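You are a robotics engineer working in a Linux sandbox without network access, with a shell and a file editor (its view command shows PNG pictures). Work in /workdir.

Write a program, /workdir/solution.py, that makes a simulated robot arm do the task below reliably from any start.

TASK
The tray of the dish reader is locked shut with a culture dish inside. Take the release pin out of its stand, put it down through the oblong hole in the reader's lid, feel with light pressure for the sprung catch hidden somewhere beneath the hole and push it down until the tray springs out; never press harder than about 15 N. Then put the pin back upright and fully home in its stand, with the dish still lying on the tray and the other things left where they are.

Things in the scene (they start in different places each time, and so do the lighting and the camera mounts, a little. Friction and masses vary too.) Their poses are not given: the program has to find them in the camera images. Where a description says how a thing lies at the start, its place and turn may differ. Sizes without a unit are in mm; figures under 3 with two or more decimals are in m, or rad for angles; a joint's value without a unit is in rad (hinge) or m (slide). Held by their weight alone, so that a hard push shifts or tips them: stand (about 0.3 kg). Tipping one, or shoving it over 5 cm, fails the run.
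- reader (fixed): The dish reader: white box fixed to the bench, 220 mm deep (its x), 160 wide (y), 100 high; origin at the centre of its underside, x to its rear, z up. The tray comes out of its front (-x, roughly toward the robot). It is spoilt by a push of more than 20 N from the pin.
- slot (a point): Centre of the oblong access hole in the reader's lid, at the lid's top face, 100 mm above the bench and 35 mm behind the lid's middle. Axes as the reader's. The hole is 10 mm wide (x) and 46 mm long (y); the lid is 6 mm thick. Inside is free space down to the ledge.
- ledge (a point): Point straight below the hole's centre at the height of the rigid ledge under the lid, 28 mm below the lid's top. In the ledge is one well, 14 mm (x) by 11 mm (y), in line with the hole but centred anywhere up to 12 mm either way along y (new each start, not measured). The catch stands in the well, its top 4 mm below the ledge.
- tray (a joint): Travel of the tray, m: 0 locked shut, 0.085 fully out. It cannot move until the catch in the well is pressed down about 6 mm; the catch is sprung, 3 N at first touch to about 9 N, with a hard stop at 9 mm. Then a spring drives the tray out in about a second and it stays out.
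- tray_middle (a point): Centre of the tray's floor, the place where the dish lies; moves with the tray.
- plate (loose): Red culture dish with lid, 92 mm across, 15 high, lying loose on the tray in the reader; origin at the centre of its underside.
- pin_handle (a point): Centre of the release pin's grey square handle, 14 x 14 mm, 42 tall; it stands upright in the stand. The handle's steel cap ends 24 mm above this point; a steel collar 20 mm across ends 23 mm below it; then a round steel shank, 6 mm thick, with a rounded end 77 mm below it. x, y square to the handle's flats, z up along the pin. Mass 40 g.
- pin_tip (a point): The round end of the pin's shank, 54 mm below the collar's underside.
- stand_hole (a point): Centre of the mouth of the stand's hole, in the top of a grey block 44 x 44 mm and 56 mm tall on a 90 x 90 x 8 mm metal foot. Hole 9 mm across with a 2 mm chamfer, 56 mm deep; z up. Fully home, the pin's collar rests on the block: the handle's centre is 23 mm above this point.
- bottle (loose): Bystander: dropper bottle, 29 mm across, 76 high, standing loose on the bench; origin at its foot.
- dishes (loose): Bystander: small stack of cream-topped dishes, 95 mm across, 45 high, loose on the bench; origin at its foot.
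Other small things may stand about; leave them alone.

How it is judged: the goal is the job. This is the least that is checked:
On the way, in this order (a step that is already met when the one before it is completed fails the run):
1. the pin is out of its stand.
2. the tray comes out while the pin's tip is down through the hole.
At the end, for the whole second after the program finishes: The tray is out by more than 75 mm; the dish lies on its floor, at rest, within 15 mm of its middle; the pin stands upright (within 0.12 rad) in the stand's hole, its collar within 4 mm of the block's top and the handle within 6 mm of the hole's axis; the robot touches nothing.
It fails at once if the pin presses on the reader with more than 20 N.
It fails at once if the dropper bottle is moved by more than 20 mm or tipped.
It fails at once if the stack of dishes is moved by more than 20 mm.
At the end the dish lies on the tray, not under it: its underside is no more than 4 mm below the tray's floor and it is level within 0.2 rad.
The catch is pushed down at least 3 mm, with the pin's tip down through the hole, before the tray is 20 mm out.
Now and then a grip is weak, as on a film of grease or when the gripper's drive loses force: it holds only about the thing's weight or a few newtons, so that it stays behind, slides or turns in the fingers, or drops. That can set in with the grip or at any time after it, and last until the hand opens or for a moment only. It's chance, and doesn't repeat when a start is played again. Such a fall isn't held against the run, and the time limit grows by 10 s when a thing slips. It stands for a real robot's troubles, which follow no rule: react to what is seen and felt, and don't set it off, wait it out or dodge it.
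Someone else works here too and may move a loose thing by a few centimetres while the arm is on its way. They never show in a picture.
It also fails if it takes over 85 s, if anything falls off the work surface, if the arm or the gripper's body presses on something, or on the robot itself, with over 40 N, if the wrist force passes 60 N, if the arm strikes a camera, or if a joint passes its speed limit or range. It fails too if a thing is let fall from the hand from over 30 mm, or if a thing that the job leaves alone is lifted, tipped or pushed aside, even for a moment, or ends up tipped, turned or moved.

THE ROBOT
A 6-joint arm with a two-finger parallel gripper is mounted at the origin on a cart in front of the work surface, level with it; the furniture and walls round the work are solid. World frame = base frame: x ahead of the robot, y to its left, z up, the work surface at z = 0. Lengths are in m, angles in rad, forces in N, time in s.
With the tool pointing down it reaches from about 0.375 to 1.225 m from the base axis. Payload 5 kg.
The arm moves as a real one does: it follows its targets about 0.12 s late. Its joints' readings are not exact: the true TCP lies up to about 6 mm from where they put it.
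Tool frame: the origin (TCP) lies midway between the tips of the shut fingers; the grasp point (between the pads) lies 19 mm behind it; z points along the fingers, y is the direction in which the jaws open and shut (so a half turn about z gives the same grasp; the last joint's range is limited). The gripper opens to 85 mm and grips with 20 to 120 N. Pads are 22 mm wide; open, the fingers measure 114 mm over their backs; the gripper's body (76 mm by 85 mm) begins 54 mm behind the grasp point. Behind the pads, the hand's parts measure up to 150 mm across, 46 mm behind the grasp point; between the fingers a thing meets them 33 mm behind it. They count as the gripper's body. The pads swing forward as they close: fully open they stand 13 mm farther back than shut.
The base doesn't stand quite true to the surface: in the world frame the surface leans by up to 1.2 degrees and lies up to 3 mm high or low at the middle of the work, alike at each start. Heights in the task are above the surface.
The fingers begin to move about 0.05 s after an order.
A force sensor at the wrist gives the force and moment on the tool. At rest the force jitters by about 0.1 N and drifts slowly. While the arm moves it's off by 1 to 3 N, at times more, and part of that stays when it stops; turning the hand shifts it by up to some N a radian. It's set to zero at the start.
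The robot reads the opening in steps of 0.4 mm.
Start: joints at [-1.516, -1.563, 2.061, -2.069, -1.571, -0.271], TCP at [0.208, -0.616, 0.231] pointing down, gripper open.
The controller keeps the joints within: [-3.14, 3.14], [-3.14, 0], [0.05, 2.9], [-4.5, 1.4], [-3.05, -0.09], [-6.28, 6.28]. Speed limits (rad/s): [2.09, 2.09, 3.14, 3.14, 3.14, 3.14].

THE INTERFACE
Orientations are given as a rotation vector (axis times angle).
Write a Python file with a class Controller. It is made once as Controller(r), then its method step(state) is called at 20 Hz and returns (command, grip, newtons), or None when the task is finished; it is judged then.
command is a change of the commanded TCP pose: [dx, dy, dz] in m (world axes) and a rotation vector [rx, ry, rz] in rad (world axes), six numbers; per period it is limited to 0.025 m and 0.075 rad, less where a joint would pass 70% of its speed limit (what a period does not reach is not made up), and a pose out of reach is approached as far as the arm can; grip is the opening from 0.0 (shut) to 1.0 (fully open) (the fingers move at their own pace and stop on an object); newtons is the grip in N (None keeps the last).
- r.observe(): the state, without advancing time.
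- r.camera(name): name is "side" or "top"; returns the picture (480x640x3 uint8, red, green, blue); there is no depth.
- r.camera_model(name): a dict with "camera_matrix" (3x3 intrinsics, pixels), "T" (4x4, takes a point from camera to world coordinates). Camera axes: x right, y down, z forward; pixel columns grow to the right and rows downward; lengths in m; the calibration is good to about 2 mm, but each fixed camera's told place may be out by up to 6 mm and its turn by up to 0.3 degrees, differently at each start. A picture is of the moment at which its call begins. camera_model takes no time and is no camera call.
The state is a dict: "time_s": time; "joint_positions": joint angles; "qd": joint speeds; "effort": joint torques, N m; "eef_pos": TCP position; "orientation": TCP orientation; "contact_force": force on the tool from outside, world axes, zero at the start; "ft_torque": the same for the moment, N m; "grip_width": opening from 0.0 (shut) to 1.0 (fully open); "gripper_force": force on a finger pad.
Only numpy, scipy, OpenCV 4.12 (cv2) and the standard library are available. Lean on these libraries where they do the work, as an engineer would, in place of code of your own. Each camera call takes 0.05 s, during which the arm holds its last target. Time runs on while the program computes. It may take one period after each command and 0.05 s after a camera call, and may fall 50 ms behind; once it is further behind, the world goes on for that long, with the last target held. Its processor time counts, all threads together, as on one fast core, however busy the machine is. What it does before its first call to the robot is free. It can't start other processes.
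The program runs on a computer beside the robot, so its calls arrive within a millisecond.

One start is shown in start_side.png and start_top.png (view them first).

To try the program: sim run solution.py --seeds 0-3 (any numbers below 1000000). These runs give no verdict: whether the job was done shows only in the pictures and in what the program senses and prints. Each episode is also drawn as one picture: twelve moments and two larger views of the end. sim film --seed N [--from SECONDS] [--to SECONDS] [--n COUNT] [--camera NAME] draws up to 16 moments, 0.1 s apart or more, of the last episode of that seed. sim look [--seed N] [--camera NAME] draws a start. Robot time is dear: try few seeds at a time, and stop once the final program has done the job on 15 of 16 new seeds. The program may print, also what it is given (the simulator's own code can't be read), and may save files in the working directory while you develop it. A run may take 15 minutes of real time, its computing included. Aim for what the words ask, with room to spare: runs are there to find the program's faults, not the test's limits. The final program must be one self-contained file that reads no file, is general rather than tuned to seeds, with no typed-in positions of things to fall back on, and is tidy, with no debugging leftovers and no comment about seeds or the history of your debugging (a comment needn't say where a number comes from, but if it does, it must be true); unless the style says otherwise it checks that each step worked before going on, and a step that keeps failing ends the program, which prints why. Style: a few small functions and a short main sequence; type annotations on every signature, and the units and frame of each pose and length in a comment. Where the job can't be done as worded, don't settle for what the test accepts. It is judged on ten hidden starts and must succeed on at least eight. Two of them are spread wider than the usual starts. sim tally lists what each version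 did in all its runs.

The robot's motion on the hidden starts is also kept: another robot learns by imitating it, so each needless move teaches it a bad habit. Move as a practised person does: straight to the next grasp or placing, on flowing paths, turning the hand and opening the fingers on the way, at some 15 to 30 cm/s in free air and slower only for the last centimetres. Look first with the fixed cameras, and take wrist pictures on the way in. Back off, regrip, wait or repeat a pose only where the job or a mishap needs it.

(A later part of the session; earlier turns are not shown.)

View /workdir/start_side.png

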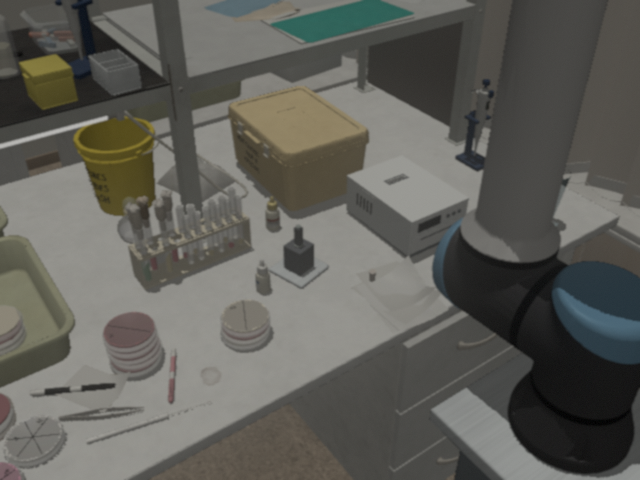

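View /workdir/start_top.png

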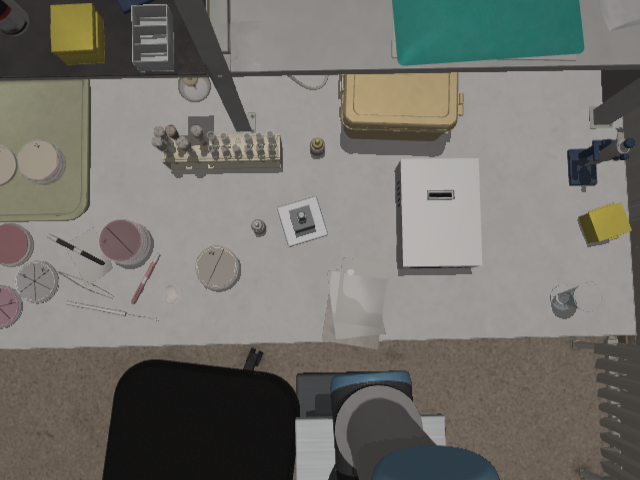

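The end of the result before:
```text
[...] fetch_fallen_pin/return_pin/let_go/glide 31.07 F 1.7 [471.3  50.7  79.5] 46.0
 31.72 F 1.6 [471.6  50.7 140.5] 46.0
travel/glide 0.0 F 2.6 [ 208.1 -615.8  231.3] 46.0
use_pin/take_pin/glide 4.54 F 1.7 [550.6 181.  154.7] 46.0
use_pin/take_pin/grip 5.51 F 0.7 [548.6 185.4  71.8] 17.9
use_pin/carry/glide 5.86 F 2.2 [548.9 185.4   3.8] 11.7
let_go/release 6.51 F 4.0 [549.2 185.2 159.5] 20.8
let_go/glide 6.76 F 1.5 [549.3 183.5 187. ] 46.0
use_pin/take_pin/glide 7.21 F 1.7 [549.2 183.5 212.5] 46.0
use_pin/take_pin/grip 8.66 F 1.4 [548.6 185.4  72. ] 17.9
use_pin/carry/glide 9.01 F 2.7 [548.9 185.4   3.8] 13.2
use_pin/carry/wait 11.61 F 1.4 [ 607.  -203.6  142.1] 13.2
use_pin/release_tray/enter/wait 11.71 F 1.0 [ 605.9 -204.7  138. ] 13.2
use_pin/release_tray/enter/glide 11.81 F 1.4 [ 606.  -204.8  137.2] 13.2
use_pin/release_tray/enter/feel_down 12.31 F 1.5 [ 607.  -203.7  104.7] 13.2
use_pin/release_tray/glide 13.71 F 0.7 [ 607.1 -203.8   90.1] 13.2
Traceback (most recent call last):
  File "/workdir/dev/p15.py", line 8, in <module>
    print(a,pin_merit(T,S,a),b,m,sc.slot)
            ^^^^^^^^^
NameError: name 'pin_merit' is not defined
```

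```bash
cd /workdir && python3 -m py_compile solution.py; python3 -m pyflakes solution.py 2>&1 | head; cat solution.py | sed -n 1,480p
```

```bash
cd /workdir && sed -n '481,$p' solution.py
```

```text
"""Open the dish reader's tray with the release pin, then put the pin back in its stand.

Units are m, rad, N and s unless a comment says otherwise. Points and directions are in the
robot's base frame (z up); a pose is [x, y, z, yaw] in that frame; a pixel is [column, row].
Cameras and joints disagree by a centimetre or so, so each camera is registered on the robot's
own wrist, and the last millimetres are found by touch. `job`, near the end, is the main sequence.
"""
from __future__ import annotations

from collections import deque
from functools import cached_property
from itertools import product
from typing import Any, Callable, Generator, Iterable, NamedTuple, Optional

import cv2
import numpy as np
from numpy.lib.stride_tricks import sliding_window_view
from scipy import ndimage, optimize
from scipy.spatial.transform import Rotation

Array = np.ndarray
Steps = Generator[Array, None, Any]  # yields one arm command per control period

DT = 0.05  # s, control period
UP = np.array([0.0, 0.0, 1.0])
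LEVEL = np.array([1.0, 1.0, 0.0])  # multiplying by it drops a vector's z
TRIES = 4

# Sizes of the things, m.
HOLE_HEIGHT = 0.064  # stand's hole above the bench
LID_HEIGHT = 0.100  # reader's lid above the bench
LEDGE_DEPTH = 0.028  # ledge below the lid's top
SHANK = 0.054  # pin's tip to the underside of its collar
HANDLE = 0.077  # pin's tip to the centre of its handle
DISH_DEPTH = 0.062  # top of the dish below the lid's top, roughly
LYING_HEIGHT, LYING_PITCH = 0.0085, -0.07  # a lying pin: handle's centre above the surface; slope, rad

# Landmarks on the upright hand, m from the TCP, calibrated by pictures and by touch.
RIM_HEIGHT, RIM_RADIUS = 0.181, 0.045  # lower rim of the grey wrist flange
CAP = np.array([-0.003, 0.003, 0.325])  # blue cap on top of the wrist: away from the base, left, up
SENSOR_HEIGHT = 0.289  # point that the measured moments are about

FREE_SPEED, ACCELERATION = 0.28, 0.7  # m/s and m/s^2 in free air
TOUCH_SPEED, SLIDE_SPEED = 0.007, 0.012  # m/s: down toward a contact, and along it
TURN_LENGTH = 0.25  # m of path that a turn of 1 rad counts as
TOUCH = 1.5  # N that count as contact
SERVO_STIFFNESS, HAND_STIFFNESS = 14e3, 21e3  # N/m: joints behind their target; hand and pin
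OPENING, FULL_OPENING = 0.046, 0.085  # m between the pads
GRIP, TIGHT_GRIP = 45.0, 90.0  # N: usual, and once the grip is felt to weaken
GRASP_HEIGHT = 0.009  # m, fingertips above the collar's underside
HOVER_HEIGHT = 0.085  # m, fingertips above the stand's hole while the cameras look
TRAVEL_HEIGHT = 0.22  # m, fingertips above the bench on long moves
CLEARANCE = 0.042  # m under the tip before it is sighted: the pin may have slid down


class Failure(Exception):
    """A step cannot be made to work; the message says why."""


class Slipped(Exception):
    """The pin has left the fingers."""


def unit(vector: Array) -> Array:
    return vector / np.linalg.norm(vector, axis=-1, keepdims=True)


def heading(yaw: float) -> Array:
    """Level unit vector, yaw rad anticlockwise from the base's x axis."""
    return np.array([np.cos(yaw), np.sin(yaw), 0.0])


def turned(yaw: float) -> Array:
    """Matrix of a turn by yaw rad about z."""
    return np.column_stack([heading(yaw), heading(yaw + np.pi / 2), UP])


def wrapped(angle: float, period: float) -> float:
    return (angle + period / 2) % period - period / 2


def at_z(point: Array, height: float) -> Array:
    return point * LEVEL + UP * height


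def upright(yaw: float) -> Rotation:
    """Hand pointing down, its x axis along heading(yaw)."""
    return Rotation.from_euler("xz", [np.pi, yaw])


def tipped(direction: Array, angle: float) -> Rotation:
    """The turn that tips the vertical by `angle` toward a level unit vector."""
    return Rotation.from_rotvec(np.cross(UP, direction) * angle)


# ---------------------------------------------------------------- matching outlines to pictures

class View:
    """One picture and its camera; `shift` (m, base frame) corrects the camera's told place."""

    MARGIN = 64  # px of padding round the edge maps

    def __init__(self, picture: Array, model: dict, shift: Array) -> None:
        self.rgb = picture.astype(np.float32)
        self.grey = cv2.cvtColor(self.rgb, cv2.COLOR_RGB2GRAY)
        self.matrix = model["camera_matrix"]
        self.axes = model["T"][:3, :3]
        self.eye = model["T"][:3, 3] + shift

    def pixel(self, points: Array) -> Array:
        image = (points - self.eye) @ self.axes @ self.matrix.T
        return image[..., :2] / image[..., 2:]

    def ray(self, pixel: Array) -> Array:
        return unit(self.axes @ np.linalg.solve(self.matrix, [*pixel, 1.0]))

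    def at_height(self, pixel: Array, height: float) -> Array:
        """The point at z = height that shows at this pixel."""
        ray = self.ray(pixel)
        return self.eye + ray * (height - self.eye[2]) / ray[2]

    def away(self, point: Array) -> Array:
        """Level unit vector from the camera toward a point."""
        return unit((point - self.eye) * LEVEL)

    def beside(self, pixel: Array, point: Array) -> Array:
        """The point that shows at this pixel and is as far off as `point`, measured level."""
        ray, away = self.ray(pixel), self.away(point)
        return self.eye + ray * ((point - self.eye) @ away) / (ray @ away)

    def brightness(self, pixels: Array) -> Array:
        rows_columns = [pixels[..., 1], pixels[..., 0]]
        return ndimage.map_coordinates(self.grey, rows_columns, order=1, mode="nearest")

    @cached_property
    def edges(self) -> Array:
        """Edge strength, 0 to 1, for eight directions of the edge's normal."""
        level = cv2.GaussianBlur(np.log(self.grey + 10), (0, 0), 0.6)
        level = cv2.copyMakeBorder(level, *[self.MARGIN] * 4, cv2.BORDER_REPLICATE)
        du, dv = (cv2.Sobel(level, -1, *order, scale=2.0) for order in ((1, 0), (0, 1)))
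        slopes = [np.abs(cv2.addWeighted(du, np.cos(a), dv, np.sin(a), 0))
                  for a in np.arange(8) * np.pi / 8]
        return np.array([cv2.sqrt(np.clip(slopes[k] - slopes[k - 4], 0, 1)) for k in range(8)])


class Outline(NamedTuple):
    """Points along a thing's edges, m in its own frame."""
    points: Array
    tangents: Array
    thin: Array  # True where the edge shows as a dark line rather than a step in brightness


Shape = Callable[[Array], Outline]  # the outline seen from an eye given in the thing's frame


def outline_of(edges: list[tuple[Array, Array]], spacing: float, thin: bool = False) -> Outline:
    """Points `spacing` apart along straight edges, each given by its two ends."""
    runs = [np.linspace(a, b, 2 * round(np.linalg.norm(b - a) / spacing) + 1)[1::2] for a, b in edges]
    tangents = np.repeat([unit(b - a) for a, b in edges], [len(run) for run in runs], axis=0)
    return Outline(np.vstack(runs), tangents, np.full(len(tangents), thin))


def box_edges(eye: Array, half: tuple[float, float], low: float, high: float) -> list[tuple[Array, Array]]:
    """Visible edges of an upright box with these half sizes, from z = low to z = high."""
    corners = np.array([[1, 1, 0], [-1, 1, 0], [-1, -1, 0], [1, -1, 0]]) * [*half, 0]
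    normals = unit(corners + np.roll(corners, 1, axis=0))
    side_shows = ((eye - corners) * normals).sum(1) / eye[2] * (high - low) > 0.003
    oblique = np.hypot(*eye[:2]) > 0.5 * eye[2]
    edges = []
    for i, corner in enumerate(corners):
        edges.append((corners[i - 1] + UP * high, corner + UP * high))
        if side_shows[i]:
            edges.append((corners[i - 1] + UP * low, corner + UP * low))
        if oblique and (side_shows[i] or side_shows[(i + 1) % 4]):
            edges.append((corner + UP * low, corner + UP * high))
    return edges


def stand_shape(eye: Array) -> Outline:
    """The stand's block and as much of its foot as the block leaves in sight; origin at the hole."""
    block = outline_of(box_edges(eye, (0.022, 0.022), -0.056, 0.0), 0.004)
    foot = outline_of(box_edges(eye, (0.0445, 0.0445), -0.058, -0.058), 0.008, thin=True)
    sight = foot.points + (eye - foot.points) * np.linspace(0, 0.058 / eye[2], 8)[:, None, None]
    clear = (np.abs(sight[..., :2]).max(-1) > 0.024).all(0)
    return Outline(*(np.concatenate([b, f[clear]]) for b, f in zip(block, foot)))


def handle_shape(eye: Array) -> Outline:
    """The handle of the pin at home; origin at the stand's hole."""
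    return outline_of(box_edges(eye, (0.007, 0.007), 0.002, 0.044), 0.002)


def slot_shape(eye: Array) -> Outline:
    """The dark line round the slot's 17 x 53 mm surround; origin at the slot's centre."""
    return outline_of(box_edges(eye, (0.0083, 0.0265), 0.0, 0.0), 0.002, thin=True)


def pin_shape(eye: Array) -> Outline:
    """The lying pin, alike from anywhere above; origin at the handle's centre, cap toward +x."""
    half = np.array([[(-0.020, 0.0075, 0), (0.020, 0.0075, 0)], [(-0.074, 0.0032, 0), (-0.027, 0.0032, 0)],
                     [(0.024, 0.0, 0), (0.024, 0.006, 0)], [(-0.023, 0.004, 0), (-0.023, 0.010, 0)]])
    return outline_of([*half, *(half * [1, -1, 1])], 0.003)


def rim_shape(eye: Array) -> Outline:
    """The near arc of the wrist flange's rim and the sides of the gripper's body below it."""
    facing = np.arctan2(eye[1], eye[0])
    arc = [heading(facing + a) * RIM_RADIUS for a in np.linspace(-0.9, 0.9, 31)]
    sides = [heading(facing + a) * 0.0365 for a in (-np.pi / 2, np.pi / 2)]
    return outline_of([*zip(arc, arc[1:]), *((p - UP * 0.02, p - UP * 0.055) for p in sides)], 0.003)


def outline_at(view: View, shape: Shape, pose: Array) -> Outline:
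    return shape((view.eye - pose[:3]) @ turned(pose[3]))


def project(view: View, outline: Outline, pose: Array) -> tuple[Array, Array]:
    """Pixels of an outline at a pose, and its unit normals in the picture."""
    axes = turned(pose[3])
    points = outline.points @ axes.T + pose[:3]
    pixels = view.pixel(points)
    along = view.pixel(points + 1e-3 * outline.tangents @ axes.T) - pixels
    return pixels, unit(along[:, ::-1] * [1, -1])


def search(view: View, shape: Shape, guesses: Iterable[Array], reach: int) -> tuple[float, Array]:
    """Best score (0 to 1) and pose when each guessed pose is slid up to `reach` px over the picture."""
    windows = sliding_window_view(view.edges, (2 * reach + 1,) * 2, axis=(1, 2))
    last = np.array(view.grey.shape[::-1]) - 1
    found = []
    for guess in guesses:
        pixels, normals = project(view, outline_at(view, shape, guess), guess)
        bins = np.rint(np.arctan2(normals[:, 1], normals[:, 0]) * 8 / np.pi).astype(int) % 8
        u, v = (np.clip(np.rint(pixels).astype(int), 0, last) + view.MARGIN - reach).T
        _, score, _, slide = cv2.minMaxLoc(windows[bins, v, u].mean(0))
        place = view.at_height(view.pixel(guess[:3]) + slide - reach, guess[2])
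        found.append((score, np.append(place, guess[3])))
    return max(found, key=lambda match: match[0])


def contrast(view: View, outline: Outline, pose: Array) -> float:
    """How well the outline lies on the picture's edges."""
    pixels, normals = project(view, outline, pose)
    far_left, left, middle, right, far_right = view.brightness(
        pixels + normals * np.array([-1.5, -0.8, 0, 0.8, 1.5])[:, None, None])
    line = np.maximum((far_left + far_right) / 2 - middle, 0)
    return float(np.sqrt(np.where(outline.thin, line, np.abs(right - left)) + 2).mean())


def refine(view: View, shape: Shape, pose: Array, turn_step: float) -> Array:
    """Fit a pose's x, y and yaw to a fraction of a pixel; a `turn_step` (rad) of 0 keeps the yaw."""
    outline = outline_at(view, shape, pose)
    steps = [0.002, 0.002, 0.0, turn_step]
    moves = np.diag(steps)[np.nonzero(steps)]
    options = {"initial_simplex": np.eye(len(moves) + 1, len(moves), -1), "xatol": 0.04, "fatol": np.inf}
    best = optimize.minimize(lambda x: -contrast(view, outline, pose + x @ moves), np.zeros(len(moves)),
                             method="Nelder-Mead", options=options)
    return pose + best.x @ moves


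# ---------------------------------------------------------------- finding things

def bench_grid(height: float) -> list[Array]:
    """Points at z = height whose 28 px surroundings in the top picture cover the work area."""
    return [np.array([x, y, height]) for x in np.arange(0.38, 0.8, 0.11) for y in np.arange(-0.38, 0.55, 0.11)]


def find_stand(view: View, near: list[Array], reach: int) -> Array:
    """Pose of the stand's hole, looked for within `reach` px of some points."""
    guesses = [np.append(point, yaw) for point in near for yaw in np.arange(9) * np.pi / 18]
    score, pose = search(view, stand_shape, guesses, reach)
    if score < 0.45:
        raise Failure("the stand is not to be seen")
    return refine(view, stand_shape, pose, 0.06)


def find_handle_turn(top: View, stand: Array) -> float:
    """Turn of the handle's flats from the block's; small turns are preferred if the picture is unclear."""
    def merit(turn: float) -> float:
        pose = stand + [0, 0, 0, turn]
        outline = outline_at(top, handle_shape, pose)
        return max(contrast(top, outline, pose + [dx, dy, 0, 0])
                   for dx, dy in product((-7e-4, 0, 7e-4), repeat=2)) - 0.5 * turn ** 2
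    return max(np.linspace(-0.75, 0.75, 16), key=merit)


def find_slot(top: View) -> Array:
    """Pose of the slot: the dark bar of its size with the plainest surroundings."""
    ground = cv2.morphologyEx(top.grey, cv2.MORPH_CLOSE, np.ones((15, 15)))
    dark = cv2.morphologyEx(np.uint8(top.grey < 0.85 * ground), cv2.MORPH_CLOSE, np.ones((3, 3)))
    ring = outline_of(box_edges(UP, (0.018, 0.036), 0.0, 0.0), 0.002).points
    found = []
    for contour in cv2.findContours(dark, cv2.RETR_LIST, cv2.CHAIN_APPROX_SIMPLE)[0]:
        if not 15 < max(cv2.boundingRect(contour)[2:]) < 40:
            continue
        corners = np.array([top.at_height(p, LID_HEIGHT) for p in cv2.boxPoints(cv2.minAreaRect(contour))])
        short, long = sorted(np.diff(corners[:3], axis=0), key=np.linalg.norm)
        if 0.042 < np.linalg.norm(long) < 0.066 and 0.006 < np.linalg.norm(short) < 0.027:
            centre, yaw = corners.mean(0), wrapped(np.arctan2(short[1], short[0]), np.pi)
            around = top.brightness(top.pixel(centre + ring @ turned(yaw).T))
            if top.brightness(top.pixel(centre[None]))[0] < 0.8 * around.mean():
                found.append((around.std() / around.mean(), np.append(centre, yaw)))
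    if not found:
        raise Failure("the reader's slot is not to be seen")
    return refine(top, slot_shape, min(found, key=lambda match: match[0])[1], 0.03)


def find_slot_pixel(side: View, slot: Array) -> Optional[Array]:
    """Where the slot shows in the side picture, as a dark patch on the plain lid; None if hidden."""
    centre = side.pixel(slot[:3])
    area = np.mgrid[-0.008:0.008:17j, -0.026:0.026:53j, 0:0:1j].reshape(3, -1).T
    u, v = (side.pixel(slot[:3] + area @ turned(slot[3]).T) - centre).T
    patch = np.histogram2d(v, u, (25, 41), ((-12.5, 12.5), (-20.5, 20.5)))[0]
    patch = cv2.GaussianBlur(np.float32(-patch), (0, 0), 0.8)
    window = cv2.getRectSubPix(side.grey, (41 + 30, 25 + 30), tuple(centre))
    scores = cv2.matchTemplate(window, patch, cv2.TM_CCOEFF_NORMED)
    _, score, _, at = cv2.minMaxLoc(cv2.resize(scores, None, fx=8, fy=8, interpolation=cv2.INTER_CUBIC))
    return centre + (np.array(at) + 0.5) / 8 - 15.5 if score > 0.8 else None


def top_camera_error(top: View, tcp: Array) -> Array:
    """Level shift that puts the wrist's blue cap where the upright hand's joints say it is."""
    cap = tcp + turned(np.arctan2(tcp[1], tcp[0])) @ CAP
    u, v = top.pixel(cap).astype(int)
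    blueness = np.log((top.rgb[..., 2] + 10) / (top.rgb[..., 0] + 10))
    inside, outside = np.median(blueness[v - 8:v + 9, u - 8:u + 9]), np.median(blueness[::8, ::8])
    disc = cv2.getStructuringElement(cv2.MORPH_ELLIPSE, (21, 21))
    mask = cv2.morphologyEx(np.uint8(blueness > (inside + outside) / 2), cv2.MORPH_OPEN, disc)
    _, labels, _, centres = cv2.connectedComponentsWithStats(mask)
    error = cap - top.at_height(centres[labels[v, u]], cap[2])
    if np.linalg.norm(error) > 0.03:
        raise Failure("the top camera does not show the wrist")
    return error


def side_camera_error(side: View, tcp: Array) -> Array:
    """Shift that puts the wrist's rim where the upright hand's joints say it is."""
    rim = tcp + UP * RIM_HEIGHT
    score, pose = search(side, rim_shape, [np.append(rim, 0.0)], 14)
    if score < 0.45:
        raise Failure("the side camera does not show the wrist")
    return rim - side.beside(side.pixel(refine(side, rim_shape, pose, 0.0)[:3]), rim)


def triangulate(top: View, top_pixel: Array, side: View, side_pixel: Array) -> Array:
    """The point on the side camera's ray that is as far along it as the top camera says."""
    point = top.at_height(top_pixel, 0.0)
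    for _ in range(6):
        point = side.beside(side_pixel, top.at_height(top_pixel, point[2]))
    return point


def find_shank(side: View, tip: Array) -> Optional[tuple[Array, float]]:
    """The held pin's tip as seen, given where the upright pin's tip should be; None if hidden.

    Also gives the pin's slant in the picture, positive with the tip to the left. It looks
    for a thin dark line that widens into the collar at its upper end.
    """
    left, pivot = np.cross(UP, side.away(tip)), HANDLE + 0.005
    offsets = np.arange(-36, 37) * 0.0005
    heights = np.arange(-90, 140) * 0.0005 - pivot
    found = []
    for slant in np.linspace(-0.4, 0.4, 33):
        axis = UP * np.cos(slant) - left * np.sin(slant)
        grid = tip + UP * pivot + heights[:, None, None] * axis + offsets[:, None] * left
        strip = np.log(cv2.remap(side.grey, np.float32(side.pixel(grid)), None, cv2.INTER_CUBIC).clip(0) + 10)
        far_a, near_a, middle, near_b, far_b = (strip[:, i:i + 25] for i in (0, 12, 24, 36, 48))
        widening = np.maximum(np.minimum(far_a - near_a, far_b - near_b), 0)
        line = np.sqrt(np.clip(np.minimum(near_a, near_b) - middle - widening, 0, 0.6))
        shank = cv2.blur(line, (1, 100), anchor=(0, 0))[:-112]
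        collar = np.minimum(near_a[100:-12] - near_a[112:], near_b[100:-12] - near_b[112:])
        _, score, _, (u, v) = cv2.minMaxLoc(shank + 0.3 * np.clip(collar, 0, 0.8))
        found.append((score - 0.2 * abs(slant), grid[v, u + 24], slant))
    score, seen, slant = max(found, key=lambda match: match[0])
    return (seen, slant) if score > 0.35 else None


def handle_shows(side: View, hole: Array) -> bool:
    """Whether a dark bar stands over the stand's hole."""
    offsets, heights = np.arange(-15, 16) * 0.001, np.arange(18, 40) * 0.001
    grid = hole + heights[:, None, None] * UP + offsets[:, None] * np.cross(UP, side.away(hole))
    strip = np.log(side.brightness(side.pixel(grid)) + 10)
    darker = np.minimum(strip[:, :5], strip[:, 26:]) - strip[:, 13:18]
    return bool(np.sqrt(np.clip(darker, 0, 0.4)).mean(0).max() > 0.42)


def dish_shows(before: View, now: View, slot: Array) -> bool:
    """Whether the place where the open tray holds the dish has turned red."""
    area = np.mgrid[-0.205:-0.15:14j, -0.036:0.036:19j, 0:0:1j].reshape(3, -1).T  # reader's axes
    pixels = np.float32(now.pixel(slot[:3] - UP * DISH_DEPTH + area @ turned(slot[3]).T))
    old, new = (cv2.remap(view.rgb, pixels[None], None, cv2.INTER_LINEAR)[0] + 5 for view in (before, now))
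    return bool(np.mean(new[:, 0] / new[:, 1] > 1.15 * np.median(old[:, 0] / old[:, 1])) > 0.12)


def pin_axis(pin: Array) -> Array:
    """Unit vector from tip to cap of a pin given as [x, y, z, yaw, pitch]."""
    return heading(pin[3]) * np.cos(pin[4]) + UP * np.sin(pin[4])


def pin_likeness(view: View, pin: Array) -> float:
    """How much the picture shows a dark handle and a thin shank at [x, y, z, yaw, pitch]."""
    axis = pin_axis(pin)
    along = np.concatenate([np.linspace(-0.02, 0.02, 10), np.linspace(-0.07, -0.03, 10), [0.029]])
    across = np.array([-12.5, -7, -4, 0, 4, 7, 12.5])[:, None] * 1e-3 * unit(np.cross(axis, view.eye - pin[:3]))
    grey = np.sqrt(view.brightness(view.pixel(pin[:3] + along[:, None, None] * axis + across)))
    handle, shank, beyond = grey[:10, 1:6].mean(1), grey[10:20], grey[20, 2:5].mean()
    bar = np.clip(grey[:10, [0, 6]] - handle[:, None], 0, None).mean(0).min()
    line = np.minimum(np.abs(shank[:, [1, 5]].mean(1) - shank[:, 3]), 2).mean()
    ends = max(beyond - handle[-1], 0) + max(shank[-1, [1, 5]].mean() - handle[0], 0)
    return float(np.sqrt(bar * (bar + line + 0.3 * ends)))


def best_lying_pin(top: View, side: View, slot: Array) -> tuple[float, Array]:
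    """Score and likeliest [x, y, z, yaw, pitch] of the pin lying on the bench, the dish or the lid."""
    def merit(pin: Array) -> float:
        play = np.append(np.cross(UP, side.away(pin[:3])), [0, 0]) * 0.003  # the cameras disagree a little
        return pin_likeness(top, pin) * max(pin_likeness(side, pin + k * play) for k in range(-2, 3))

    heights = slot[2] + LYING_HEIGHT - np.array([LID_HEIGHT, DISH_DEPTH, 0.0])
    matches = [search(top, pin_shape, [np.append(point, k * np.pi / 18) for k in range(36)], 28)[1]
               for point in bench_grid(heights.mean())]
    pin = max((np.array([*top.at_height(top.pixel(pose[:3]), z), pose[3], LYING_PITCH])
               for pose, z in product(matches, heights)), key=merit)
    pin[:4] = refine(top, pin_shape, pin[:4], 0.05)
    return merit(pin), pin


def pin_in_slot(slot: Array, rest: Array) -> Array:
    """[x, y, z, yaw, pitch] of a pin that rests in the slot on its tip or its collar.

    `rest` is where it crosses the lid (m along the slot) and its lean along and across the slot (rad).
    """
    crossing, along, across = rest
    axis = turned(slot[3]) @ unit(np.array([np.tan(across), np.tan(along), 1.0]))
    pitch = np.arcsin(axis[2])
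    out = max(HANDLE - 0.003 - 0.027 / axis[2], HANDLE - SHANK + 0.010 / np.tan(pitch))  # handle's centre
    centre = slot[:3] + heading(slot[3] + np.pi / 2) * crossing + axis * out
    return np.array([*centre, np.arctan2(axis[1], axis[0]), pitch])


def best_leaning_pin(top: View, side: View, slot: Array) -> tuple[float, Array]:
    """Score and likeliest [x, y, z, yaw, pitch] of the pin standing or leaning in the slot."""
    def merit(rest: Array) -> float:
        pin = pin_in_slot(slot, rest)
        return pin_likeness(side, pin) * (2.0 + 0.3 * pin_likeness(top, pin))  # from above it may show end on

    rests = product(np.linspace(-0.02, 0.02, 14), np.linspace(-1.25, 1.25, 36), (-0.18, 0.0, 0.18))
    rest = max(rests, key=merit)
    return merit(rest), pin_in_slot(slot, rest)


def find_fallen_pin(top: View, side: View, slot: Array) -> Array:
    """[x, y, z, yaw, pitch] of a fallen pin's handle, from views of what has changed since the start."""
    score, pin = max(best_lying_pin(top, side, slot), best_leaning_pin(top, side, slot), key=lambda match: match[0])
    if score < 2.0:
        raise Failure("the fallen pin is not to be seen")
    return pin


class Scene:
    """What the cameras tell about the stand, the slot, the pin and the tray."""

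    def __init__(self, robot: Any) -> None:
        self.robot = robot
        self.shifts = {"top": np.zeros(3), "side": np.zeros(3)}
        self.first = {name: self.look(name) for name in self.shifts}
        self.slot = find_slot(self.first["top"])  # pose; x to the reader's rear
        self.stand = find_stand(self.first["top"], bench_grid(HOLE_HEIGHT), 28)  # pose of the hole's mouth
        self.handle_turn = find_handle_turn(self.first["top"], self.stand)
        self.side_pixels = (self.first["side"].pixel(find_stand(self.first["side"], [self.hole], 30)[:3]),
                            find_slot_pixel(self.first["side"], self.slot))  # of the hole and the slot
        self.tray_out = False

    @property
    def hole(self) -> Array:
        return self.stand[:3]

    def look(self, name: str) -> View:
        return View(self.robot.camera(name), self.robot.camera_model(name), self.shifts[name])
```

```text
    def changes(self, name: str) -> View:
        """A picture that is an even grey wherever nothing has changed since the start."""
        ratio = (self.robot.camera(name) + 10.0) / (self.first[name].rgb + 10)
        return View(np.minimum(128 * ratio, 255), self.robot.camera_model(name), self.shifts[name])

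    def register(self) -> View:
        """Tie both cameras to the upright hand and correct the poses. Gives the new side picture."""
        top, side = self.first["top"], self.first["side"]
        hole_pixel, slot_pixel = top.pixel(self.hole), top.pixel(self.slot[:3])
        for name, error in (("top", top_camera_error), ("side", side_camera_error)):
            tcp, view = self.robot.observe()["eef_pos"], self.look(name)
            self.shifts[name] = error(view, tcp)
            view.eye = self.first[name].eye = view.eye + self.shifts[name]
        self.stand[:3] = triangulate(top, hole_pixel, side, self.side_pixels[0])
        self.slot[:3] = top.at_height(slot_pixel, self.hole[2] + LID_HEIGHT - HOLE_HEIGHT)
        if self.side_pixels[1] is not None:
            self.slot[:3] = triangulate(top, slot_pixel, side, self.side_pixels[1])
        return view

    def track_stand(self, side: View) -> float:
        """Find the stand afresh, as someone may have moved it. Gives how far it has gone."""
        before, self.stand = self.hole, find_stand(side, [self.hole], 45)
        return float(np.linalg.norm(self.hole - before))

    def check_tray(self) -> bool:
        """Whether the tray is out; the arm may hide it from one of the cameras."""
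        self.tray_out = self.tray_out or any(
            dish_shows(before, self.look(name), self.slot) for name, before in self.first.items())
        return self.tray_out

    def pin_is_home(self) -> bool:
        side = self.look("side")
        self.track_stand(side)
        return handle_shows(side, self.hole)

    def grasp_rotation(self) -> Rotation:
        """Jaws on the pair of the handle's flats that needs the least turn at the slot."""
        return upright(self.slot[3] + wrapped(self.stand[3] + self.handle_turn - self.slot[3], np.pi / 2))

    def seating_rotation(self) -> Rotation:
        """As at the slot, but turned enough for the side camera to see a pin that has swung in the pads."""
        away = self.first["side"].away(self.hole)
        return upright(max(self.slot[3], np.arctan2(away[1], away[0]) + 0.7))


# ---------------------------------------------------------------- moving and feeling

def rounded(corners: Array, radius: float) -> Array:
    """Points along a polyline whose corners are cut by parabolas."""
    t = np.linspace(0, 1, 25)[:, None]
    points = [corners[:1]]
    for before, corner, after in zip(corners, corners[1:], corners[2:]):
        a, b = (corner + (end - corner) * min(0.5, radius / (np.linalg.norm(end - corner) + 1e-9))
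                for end in (before, after))
        points.append((1 - t) ** 2 * a + 2 * t * (1 - t) * corner + t ** 2 * b)
    return np.vstack(points + [corners[-1:]])


def timed(path: Array, first: float, top: float, last: float) -> Array:
    """Points of a path one period apart, at speeds (m/s) eased at its ends and in its bends."""
    lengths = np.append(0, np.linalg.norm(np.diff(path, axis=0), axis=1).cumsum())
    if lengths[-1] < 1e-4:
        return path[-1:]
    marks = np.linspace(0, lengths[-1], 300)
    points = np.column_stack([np.interp(marks, lengths, column) for column in path.T])
    bend = np.gradient(np.gradient(points, marks, axis=0), marks, axis=0)
    bend = ndimage.uniform_filter1d(np.linalg.norm(bend, axis=1), 5)
    limit = np.minimum(top ** 2, ACCELERATION / (np.abs(bend) + 1e-6))
    limit[[0, -1]] = min(first, top) ** 2, last ** 2
    speeds = np.sqrt((limit + 2 * ACCELERATION * np.abs(marks[:, None] - marks)).min(1))
    times = np.append(0, (2 * marks[1] / (speeds[1:] + speeds[:-1])).cumsum())
    ticks = np.linspace(0, times[-1], int(times[-1] / DT) + 2)[1:]
    return np.column_stack([np.interp(ticks, times, column) for column in points.T])


class Arm:
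    """Steers a working point: the pin's tip while it is held for use, else the TCP."""

    def __init__(self, state: dict) -> None:
        self.state = self.zero = state
        self.tcp = np.array(state["eef_pos"])  # commanded
        self.rotation = Rotation.from_rotvec(state["orientation"])  # commanded
        self.offset = np.zeros(3)  # working point, m in the tool frame
        self.speed = 0.0  # m/s at which the last glide ended
        self.opening, self.squeeze = FULL_OPENING, GRIP
        self.holding = False
        self.unsure = False  # the pin may have slid in the fingers since it was last sighted

    @property
    def goal(self) -> Array:
        """Commanded place of the working point."""
        return self.tcp + self.rotation.apply(self.offset)

    @property
    def place(self) -> Array:
        """Measured place of the working point."""
        return self.state["eef_pos"] + Rotation.from_rotvec(self.state["orientation"]).apply(self.offset)

    @property
    def width(self) -> float:
        return self.state["grip_width"] * FULL_OPENING

    @property
    def weak(self) -> bool:
        return self.holding and self.state["gripper_force"] < 0.5 * self.squeeze

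    @property
    def force(self) -> Array:
        """Force on the working point, base axes; the level part comes from the less noisy moments."""
        moment = self.state["ft_torque"] - self.zero["ft_torque"]
        up = self.state["contact_force"][2] - self.zero["contact_force"][2]
        x, y, z = self.rotation.apply(self.offset + [0, 0, SENSOR_HEIGHT])
        return np.array([(x * up + moment[1]) / z, (y * up - moment[0]) / z, up])

    def sense(self, state: dict) -> None:
        """Take in the period's state, and squeeze harder if the grip has weakened."""
        was_weak, self.state = self.weak, state
        self.unsure = self.unsure or (was_weak and not self.weak)
        if self.weak and self.squeeze < TIGHT_GRIP:
            print(f"The grip has weakened at {state['time_s']:.1f} s.")
            self.squeeze = TIGHT_GRIP

    def tare(self) -> None:
        self.zero = self.state

    def work_with(self, point: Array) -> None:
        """Make a point that moves with the hand the working point."""
        self.offset = self.offset + self.rotation.inv().apply(point - self.place)

    def command(self, goal: Array, rotation: Optional[Rotation] = None) -> Array:
        """The period's command that sends the working point to `goal`."""
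        rotation = self.rotation if rotation is None else rotation
        tcp = goal - rotation.apply(self.offset)
        change = np.concatenate([tcp - self.tcp, (rotation * self.rotation.inv()).as_rotvec()])
        self.tcp, self.rotation, self.speed = tcp, rotation, 0.0
        return change

    def wait(self, seconds: float) -> Steps:
        for _ in range(round(seconds / DT)):
            yield self.command(self.goal)

    def glide(self, vias: list[tuple[Array, Rotation]], radius: float = 0.03, speed: float = FREE_SPEED,
              end_speed: float = 0.0, until: Callable[[], bool] = lambda: False) -> Steps:
        """One smooth move past some places and hand rotations. Gives False if `until` stopped it."""
        start = self.rotation
        corners = [np.concatenate([point, TURN_LENGTH * (rotation * start.inv()).as_rotvec()])
                   for point, rotation in [(self.goal, start), *vias]]
        for point in timed(rounded(np.array(corners), radius), self.speed, speed, end_speed):
            if until():
                yield self.command(self.place + UP * 0.0005)
                return False
            yield self.command(point[:3], Rotation.from_rotvec(point[3:] / TURN_LENGTH) * start)
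        self.speed = end_speed
        return True

    def wary(self) -> bool:
        """Whether a descent should go on by touch only."""
        return self.unsure or self.force[2] > 4.5

    def travel(self, goal: Array, rotation: Rotation) -> Steps:
        """Swing the empty hand round the base, over everything on the bench, and down to `goal`."""
        radius = (np.hypot(*self.goal[:2]) + np.hypot(*goal[:2])) / 2
        middle = at_z(unit(unit(self.goal * LEVEL) + unit(goal * LEVEL)) * radius, TRAVEL_HEIGHT)
        rise = [(at_z(self.goal, TRAVEL_HEIGHT), self.rotation)] if self.goal[2] < TRAVEL_HEIGHT - 0.01 else []
        fall = [(at_z(goal, TRAVEL_HEIGHT), rotation)] if goal[2] < TRAVEL_HEIGHT - 0.01 else []
        halfway = Rotation.concatenate([self.rotation, rotation]).mean()
        self.opening = OPENING
        yield from self.glide([*rise, (middle, halfway), *fall, (goal, rotation)], radius=0.4)

    def lean(self, newtons: float, drift: Optional[Array] = None, sink: float = 0.0) -> Array:
        """One period of pressing down with about `newtons` while giving way sideways.

        `drift` is a level velocity; `sink`, if given, is a speed downward in place of the pressure.
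        """
        force, goal = self.force, self.goal
        push = force * LEVEL
        if drift is not None:
            goal += drift * DT
            push -= unit(drift) * (push @ unit(drift))
        if np.linalg.norm(push) > 0.3:
            goal += unit(push) * min((np.linalg.norm(push) - 0.3) * 1.2e-4, 4e-4)
        pressing = self.place[2] + (force[2] - newtons) / HAND_STIFFNESS - newtons / SERVO_STIFFNESS
        return self.command(at_z(goal, goal[2] - sink * DT if sink else pressing))

    def touch_down(self, floor: float, speed: float = TOUCH_SPEED) -> Steps:
        """Sink until something is met, then stop. Gives False if z = floor is reached first."""
        while self.force[2] < TOUCH + 0.5:
            if self.place[2] < floor:
                return False
            yield self.lean(0.0, sink=speed)
        yield self.lean(3.0)
        return True

    def feel_down(self, floor: float, newtons: float, speed: float = TOUCH_SPEED) -> Steps:
        """Sink to z = floor, slipping off edges. Gives False if something bears `newtons` first."""
        trail = deque(maxlen=4)
        for _ in range(round(10.0 / DT)):
            trail.append(self.place)
            still = len(trail) == trail.maxlen and np.linalg.norm(trail[0] - trail[-1]) < 1.5e-4
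            if self.place[2] <= floor or (still and self.force[2] > 0.7 * newtons):
                break
            yield self.lean(newtons, sink=speed if self.force[2] < TOUCH else 0.0)
        return self.place[2] <= floor

    def sweep(self, ends: list[Array]) -> Steps:
        """Slide lightly to each point of `ends` in turn, striking off those reached or barred.

        Gives True as soon as the tip is sinking into an opening, False when none is left.
        """
        while ends:
            along = unit((ends[0] - self.goal) * LEVEL)
            heights = deque(maxlen=7)
            while (ends[0] - self.goal) @ along > 0 and self.force @ along > -4.5:
                heights.append(self.place[2])
                yield self.lean(3.5, along * SLIDE_SPEED)
                if max(heights) - heights[-1] > 7e-4:
                    yield self.lean(3.5, along * SLIDE_SPEED)
                    return True
            ends.pop(0)
        return False

    def grip(self) -> Steps:
        """Close the fingers. Gives True if they hold something as thick as the handle, firmly."""
        self.opening, self.squeeze = 0.0, GRIP
        for _ in range(14):
            yield self.command(self.goal)
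            if self.state["gripper_force"] > 0.8 * GRIP:
                break
        self.holding = 0.011 < self.width < 0.019 and self.state["gripper_force"] > 0.5 * GRIP
        return self.holding

    def release(self) -> Steps:
        self.holding = self.unsure = False
        self.opening, self.offset = OPENING, np.zeros(3)
        for _ in range(12):
            yield self.command(self.goal)
            if self.width > 0.026:
                break


# ---------------------------------------------------------------- the steps of the job

def take_pin(arm: Arm, scene: Scene, side: View) -> Steps:
    """From over the stand, grip the pin's handle; `side` is a fresh side picture."""
    scene.track_stand(side)
    for _ in range(TRIES):
        hole, rotation = scene.hole, scene.grasp_rotation()
        arm.tare()
        reached = yield from arm.glide([(hole + UP * 0.062, rotation), (hole + UP * GRASP_HEIGHT, rotation)],
                                       speed=0.15, until=lambda: arm.force[2] > 7.0)
        if scene.track_stand(scene.look("side")) < 0.005 and reached:
            if (yield from arm.grip()):
                arm.work_with(at_z(arm.place, hole[2] - SHANK))
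                return
            yield from arm.release()
        yield from arm.glide([(at_z(arm.goal, hole[2] + HOVER_HEIGHT), arm.rotation)])
    raise Failure("the pin's handle cannot be gripped")


def carry(arm: Arm, scene: Scene, target: Array, rotation: Rotation,
          until: Callable[[], bool] = lambda: False) -> Steps:
    """Draw the pin straight up and bring it over `target` in one arc. Gives False if `until` stopped it."""
    height = scene.slot[2] + 0.065
    vias = [(at_z(arm.goal, height), arm.rotation), (at_z(target, height), rotation),
            (target + UP * CLEARANCE, rotation)]
    arrived = yield from arm.glide(vias, radius=0.055, until=until)
    yield from arm.wait(0.1)
    return arrived


def sight_pin(arm: Arm, side: View) -> Rotation:
    """Correct the tip's place in the hand. Gives the hand's rotation that holds the pin upright."""
    tip = arm.place
    sighting = find_shank(side, tip)
    if sighting is None:
        return arm.rotation
    (seen, slant), arm.unsure = sighting, False
    swing = unit(np.cross(arm.rotation.apply([0.0, 1.0, 0.0]), UP))  # the way it can turn in the pads
    share = swing @ np.cross(UP, side.away(tip))
    tilt = np.arctan(np.tan(slant) / share) if abs(slant) > 0.06 and abs(share) > 0.3 else 0.0
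    seen = side.beside(side.pixel(seen), tip + swing * HANDLE * np.sin(tilt))
    arm.work_with(seen if abs(seen[2] - tip[2]) > 0.003 else at_z(seen, tip[2]))  # less is within the picture's error
    return tipped(swing, tilt) * arm.rotation


def enter(arm: Arm, mouth: Array, rotation: Rotation, doubt: Array) -> Steps:
    """Put the tip into an opening. Gives True once it is in.

    If it lands beside the opening it tries to either side along the unit vector `doubt`,
    lifting in between so as not to drag the stand.
    """
    over = mouth + UP * max(0.6 * (arm.goal[2] - mouth[2]), 0.012)
    if arm.unsure or (rotation * arm.rotation.inv()).magnitude() > 0.01:
        yield from arm.glide([(at_z(mouth, arm.goal[2]), rotation)])
    yield from arm.wait(DT)
    arm.tare()
    yield from arm.glide([(over, rotation), (mouth + UP * 0.004, rotation)],
                         speed=0.12, end_speed=TOUCH_SPEED, until=arm.wary)
    for aside in (0.0, 0.005, -0.005, 0.010, -0.010):
        if aside:
            height = arm.place[2] + 0.003
            yield from arm.glide([(at_z(point, height), rotation) for point in (arm.goal, mouth + doubt * aside)],
                                 radius=0.002, speed=0.03)
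        if (yield from arm.feel_down(min(mouth[2] - 0.005, arm.place[2] - 0.007), 4.0)):
            return True
    return False


def press_catch(arm: Arm, scene: Scene) -> Steps:
    """Try what is under the tip and press it down if it gives. Gives True if the tray comes out."""
    start = arm.place[2]
    if not (yield from arm.feel_down(start - 0.0012, 8.5, speed=0.0)):
        return False
    while arm.place[2] > start - 0.0065 and arm.force[2] < 8.0:
        yield arm.lean(0.0, sink=TOUCH_SPEED)
    yield from arm.feel_down(start - 0.04, 11.5, speed=0.0)  # gently, for the hard stop is near
    for _ in range(6):
        yield arm.lean(6.0)
        if scene.check_tray():
            return True
    return False


def release_tray(arm: Arm, scene: Scene, mouth: Array) -> Steps:
    """From over the point `mouth` of the slot, go in, slide along the ledge to the well and press the catch."""
    slot, yaw = scene.slot[:3], scene.slot[3]
    rotation = sight_pin(arm, scene.look("side"))
    if not (yield from enter(arm, mouth, rotation, heading(yaw))):
        print("The pin's tip did not find the slot.")
        return
    yield from arm.glide([(at_z(arm.goal, slot[2] - LEDGE_DEPTH + 0.005), rotation)],
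                         speed=0.04, end_speed=TOUCH_SPEED, until=arm.wary)
    ends = [slot + heading(yaw + np.pi / 2) * y for y in (0.015, -0.016, 0.016)]
    for _ in range(2 * TRIES):
        if not (yield from arm.touch_down(slot[2] - LEDGE_DEPTH - 0.04)):
            break
        if (yield from press_catch(arm, scene)):
            return
        if not (yield from arm.sweep(ends)):
            break
    print("No catch was felt under the slot.")


def lower_home(arm: Arm, scene: Scene) -> Steps:
    """With the tip in the stand's hole, lower the pin. Gives True if its collar comes to rest."""
    home = scene.hole[2] - SHANK
    yield from arm.glide([(at_z(arm.goal, home + 0.004), arm.rotation)],
                         speed=0.08, end_speed=0.005, until=arm.wary)
    if arm.place[2] > home + 0.012:
        yield from arm.feel_down(home + 0.004, 5.0, speed=0.012)
    yield from arm.touch_down(home - 0.018, speed=0.005)
    return arm.place[2] < home + 0.02


def let_go(arm: Arm, scene: Scene) -> Steps:
    """Open the fingers and rise clear of the handle."""
    yield from arm.release()
    yield from arm.glide([(at_z(arm.goal, max(arm.goal[2] + 0.03, scene.hole[2] + HOVER_HEIGHT)), arm.rotation)])


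def return_pin(arm: Arm, scene: Scene, rotation: Rotation) -> Steps:
    """Carry the pin to the stand, seat it and let go; `rotation` holds the pin upright."""
    yield from carry(arm, scene, scene.hole, rotation)
    for _ in range(TRIES):
        side = scene.look("side")
        scene.track_stand(side)
        entered = yield from enter(arm, scene.hole, sight_pin(arm, side), side.away(scene.hole))
        if entered and (yield from lower_home(arm, scene)) and scene.track_stand(scene.look("side")) < 0.012:
            yield from let_go(arm, scene)
            return
        yield from arm.glide([(at_z(arm.goal, scene.hole[2] + CLEARANCE), arm.rotation)])
        yield from arm.wait(0.1)
    raise Failure("the pin will not go into the stand")


def use_pin(arm: Arm, scene: Scene, side: View) -> Steps:
    """Take the pin from its stand, release the tray with it and put it back."""
    yield from take_pin(arm, scene, side)
    mouth = scene.slot[:3] - heading(scene.slot[3] + np.pi / 2) * 0.008  # one sweep then meets every well
    if (yield from carry(arm, scene, mouth, upright(scene.slot[3]),
                         until=lambda: arm.weak and arm.place[2] < scene.hole[2] - 0.025)):
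        yield from release_tray(arm, scene, mouth)
        yield from return_pin(arm, scene, scene.seating_rotation())
    else:
        print("Setting the pin down to grip it afresh.")
        arm.unsure = True
        yield from lower_home(arm, scene)
        yield from let_go(arm, scene)


# ---------------------------------------------------------------- after a fall

def firm_grip(arm: Arm) -> Steps:
    if not (yield from arm.grip()):
        raise Slipped


def move_to_lid(arm: Arm, scene: Scene, pin: Array) -> Steps:
    """Pick a lying pin up from above and lay it across the reader's lid, where the hand has room to slant.

    Gives its new [x, y, z, yaw, pitch], and leaves the open fingers round its handle.
    """
    lid, yaw = scene.slot[:3], scene.slot[3]
    surface = pin[:3] - UP * LYING_HEIGHT
    hand_yaw = yaw + wrapped(pin[3] - yaw, np.pi)
    yield from arm.travel(surface + UP * 0.04, upright(hand_yaw))
    yield from arm.wait(0.15)
    arm.tare()
    yield from arm.glide([(surface + UP * 0.009, arm.rotation)], speed=0.06, until=arm.wary)
    if (yield from arm.touch_down(surface[2] + 0.004, speed=0.004)):
        yield from arm.glide([(arm.place + UP * 0.006, arm.rotation)])
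    yield from firm_grip(arm)
    spot = lid - heading(yaw) * 0.075
    rotation = upright(hand_yaw + wrapped(yaw - np.pi / 2 - pin[3], 2 * np.pi))
    yield from carry(arm, scene, spot, rotation)
    arm.tare()
    yield from arm.glide([(spot + UP * 0.010, rotation)], speed=0.08, end_speed=0.005, until=arm.wary)
    yield from arm.touch_down(spot[2] - 0.012, speed=0.005)
    yield from arm.release()
    return np.array([*(spot + UP * LYING_HEIGHT), yaw - np.pi / 2, LYING_PITCH])


def fetch_fallen_pin(arm: Arm, scene: Scene) -> Steps:
    """Find a fallen pin, grip it with the hand slanted toward its cap and stand it in its stand."""
    yield from arm.travel(at_z(heading(-1.0) * 0.58, TRAVEL_HEIGHT), upright(-0.8))  # out of the cameras' way
    pin = find_fallen_pin(scene.changes("top"), scene.changes("side"), scene.slot)
    lying = pin[4] < 0.2
    if lying:
        pin = yield from move_to_lid(arm, scene, pin)
    toward, pitch, axis = heading(pin[3]), pin[4], pin_axis(pin)
    jaws = arm.rotation if lying else upright(scene.slot[3] - np.pi / 2)
    rotation = tipped(toward, min(np.pi / 2 - pitch, np.pi / 4)) * jaws
    grasp = pin[:3] - axis * 0.007 + UP * 0.002
    if lying:
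        yield from arm.glide([(grasp + UP * 0.006, rotation), (grasp, rotation)], radius=0.01, speed=0.2)
    else:
        yield from arm.travel(grasp - rotation.apply(UP) * 0.06, rotation)
        arm.tare()
        yield from arm.glide([(grasp, rotation)], speed=0.06, until=arm.wary)
    yield from arm.wait(0.1)
    yield from firm_grip(arm)
    arm.work_with(arm.place - UP * 0.002 - axis * (HANDLE - 0.007))
    if not lying:
        yield from arm.glide([(arm.goal + axis * 0.045, rotation)], speed=0.08)
    yield from return_pin(arm, scene, tipped(toward, pitch - np.pi / 2) * rotation)


# ---------------------------------------------------------------- the main sequence

def job(arm: Arm, robot: Any) -> Steps:
    scene = Scene(robot)
    yield from arm.travel(scene.hole + UP * HOVER_HEIGHT, scene.grasp_rotation())
    work = use_pin(arm, scene, scene.register())
    for _ in range(TRIES + 1):
        try:
            yield from work
        except Slipped:
            print("The pin slipped from the fingers.")
            yield from let_go(arm, scene)
            if not scene.pin_is_home():
                work = fetch_fallen_pin(arm, scene)
                continue
        if scene.check_tray():
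            print("Done: the tray is out and the pin is home.")
            return
        work = use_pin(arm, scene, scene.look("side"))
    raise Failure("the tray is still shut or the pin astray after several tries")


class Controller:
    def __init__(self, r: Any) -> None:
        self.arm = Arm(r.observe())
        self.steps = job(self.arm, r)

    def step(self, state: dict) -> Optional[tuple[Array, float, float]]:
        arm = self.arm
        arm.sense(state)
        try:
            lost = arm.holding and arm.width < 0.009
            command = self.steps.throw(Slipped()) if lost else next(self.steps)
        except StopIteration:
            return None
        except Failure as reason:
            print(f"Stopped: {reason}.")
            return None
        return command, arm.opening / FULL_OPENING, arm.squeeze
```

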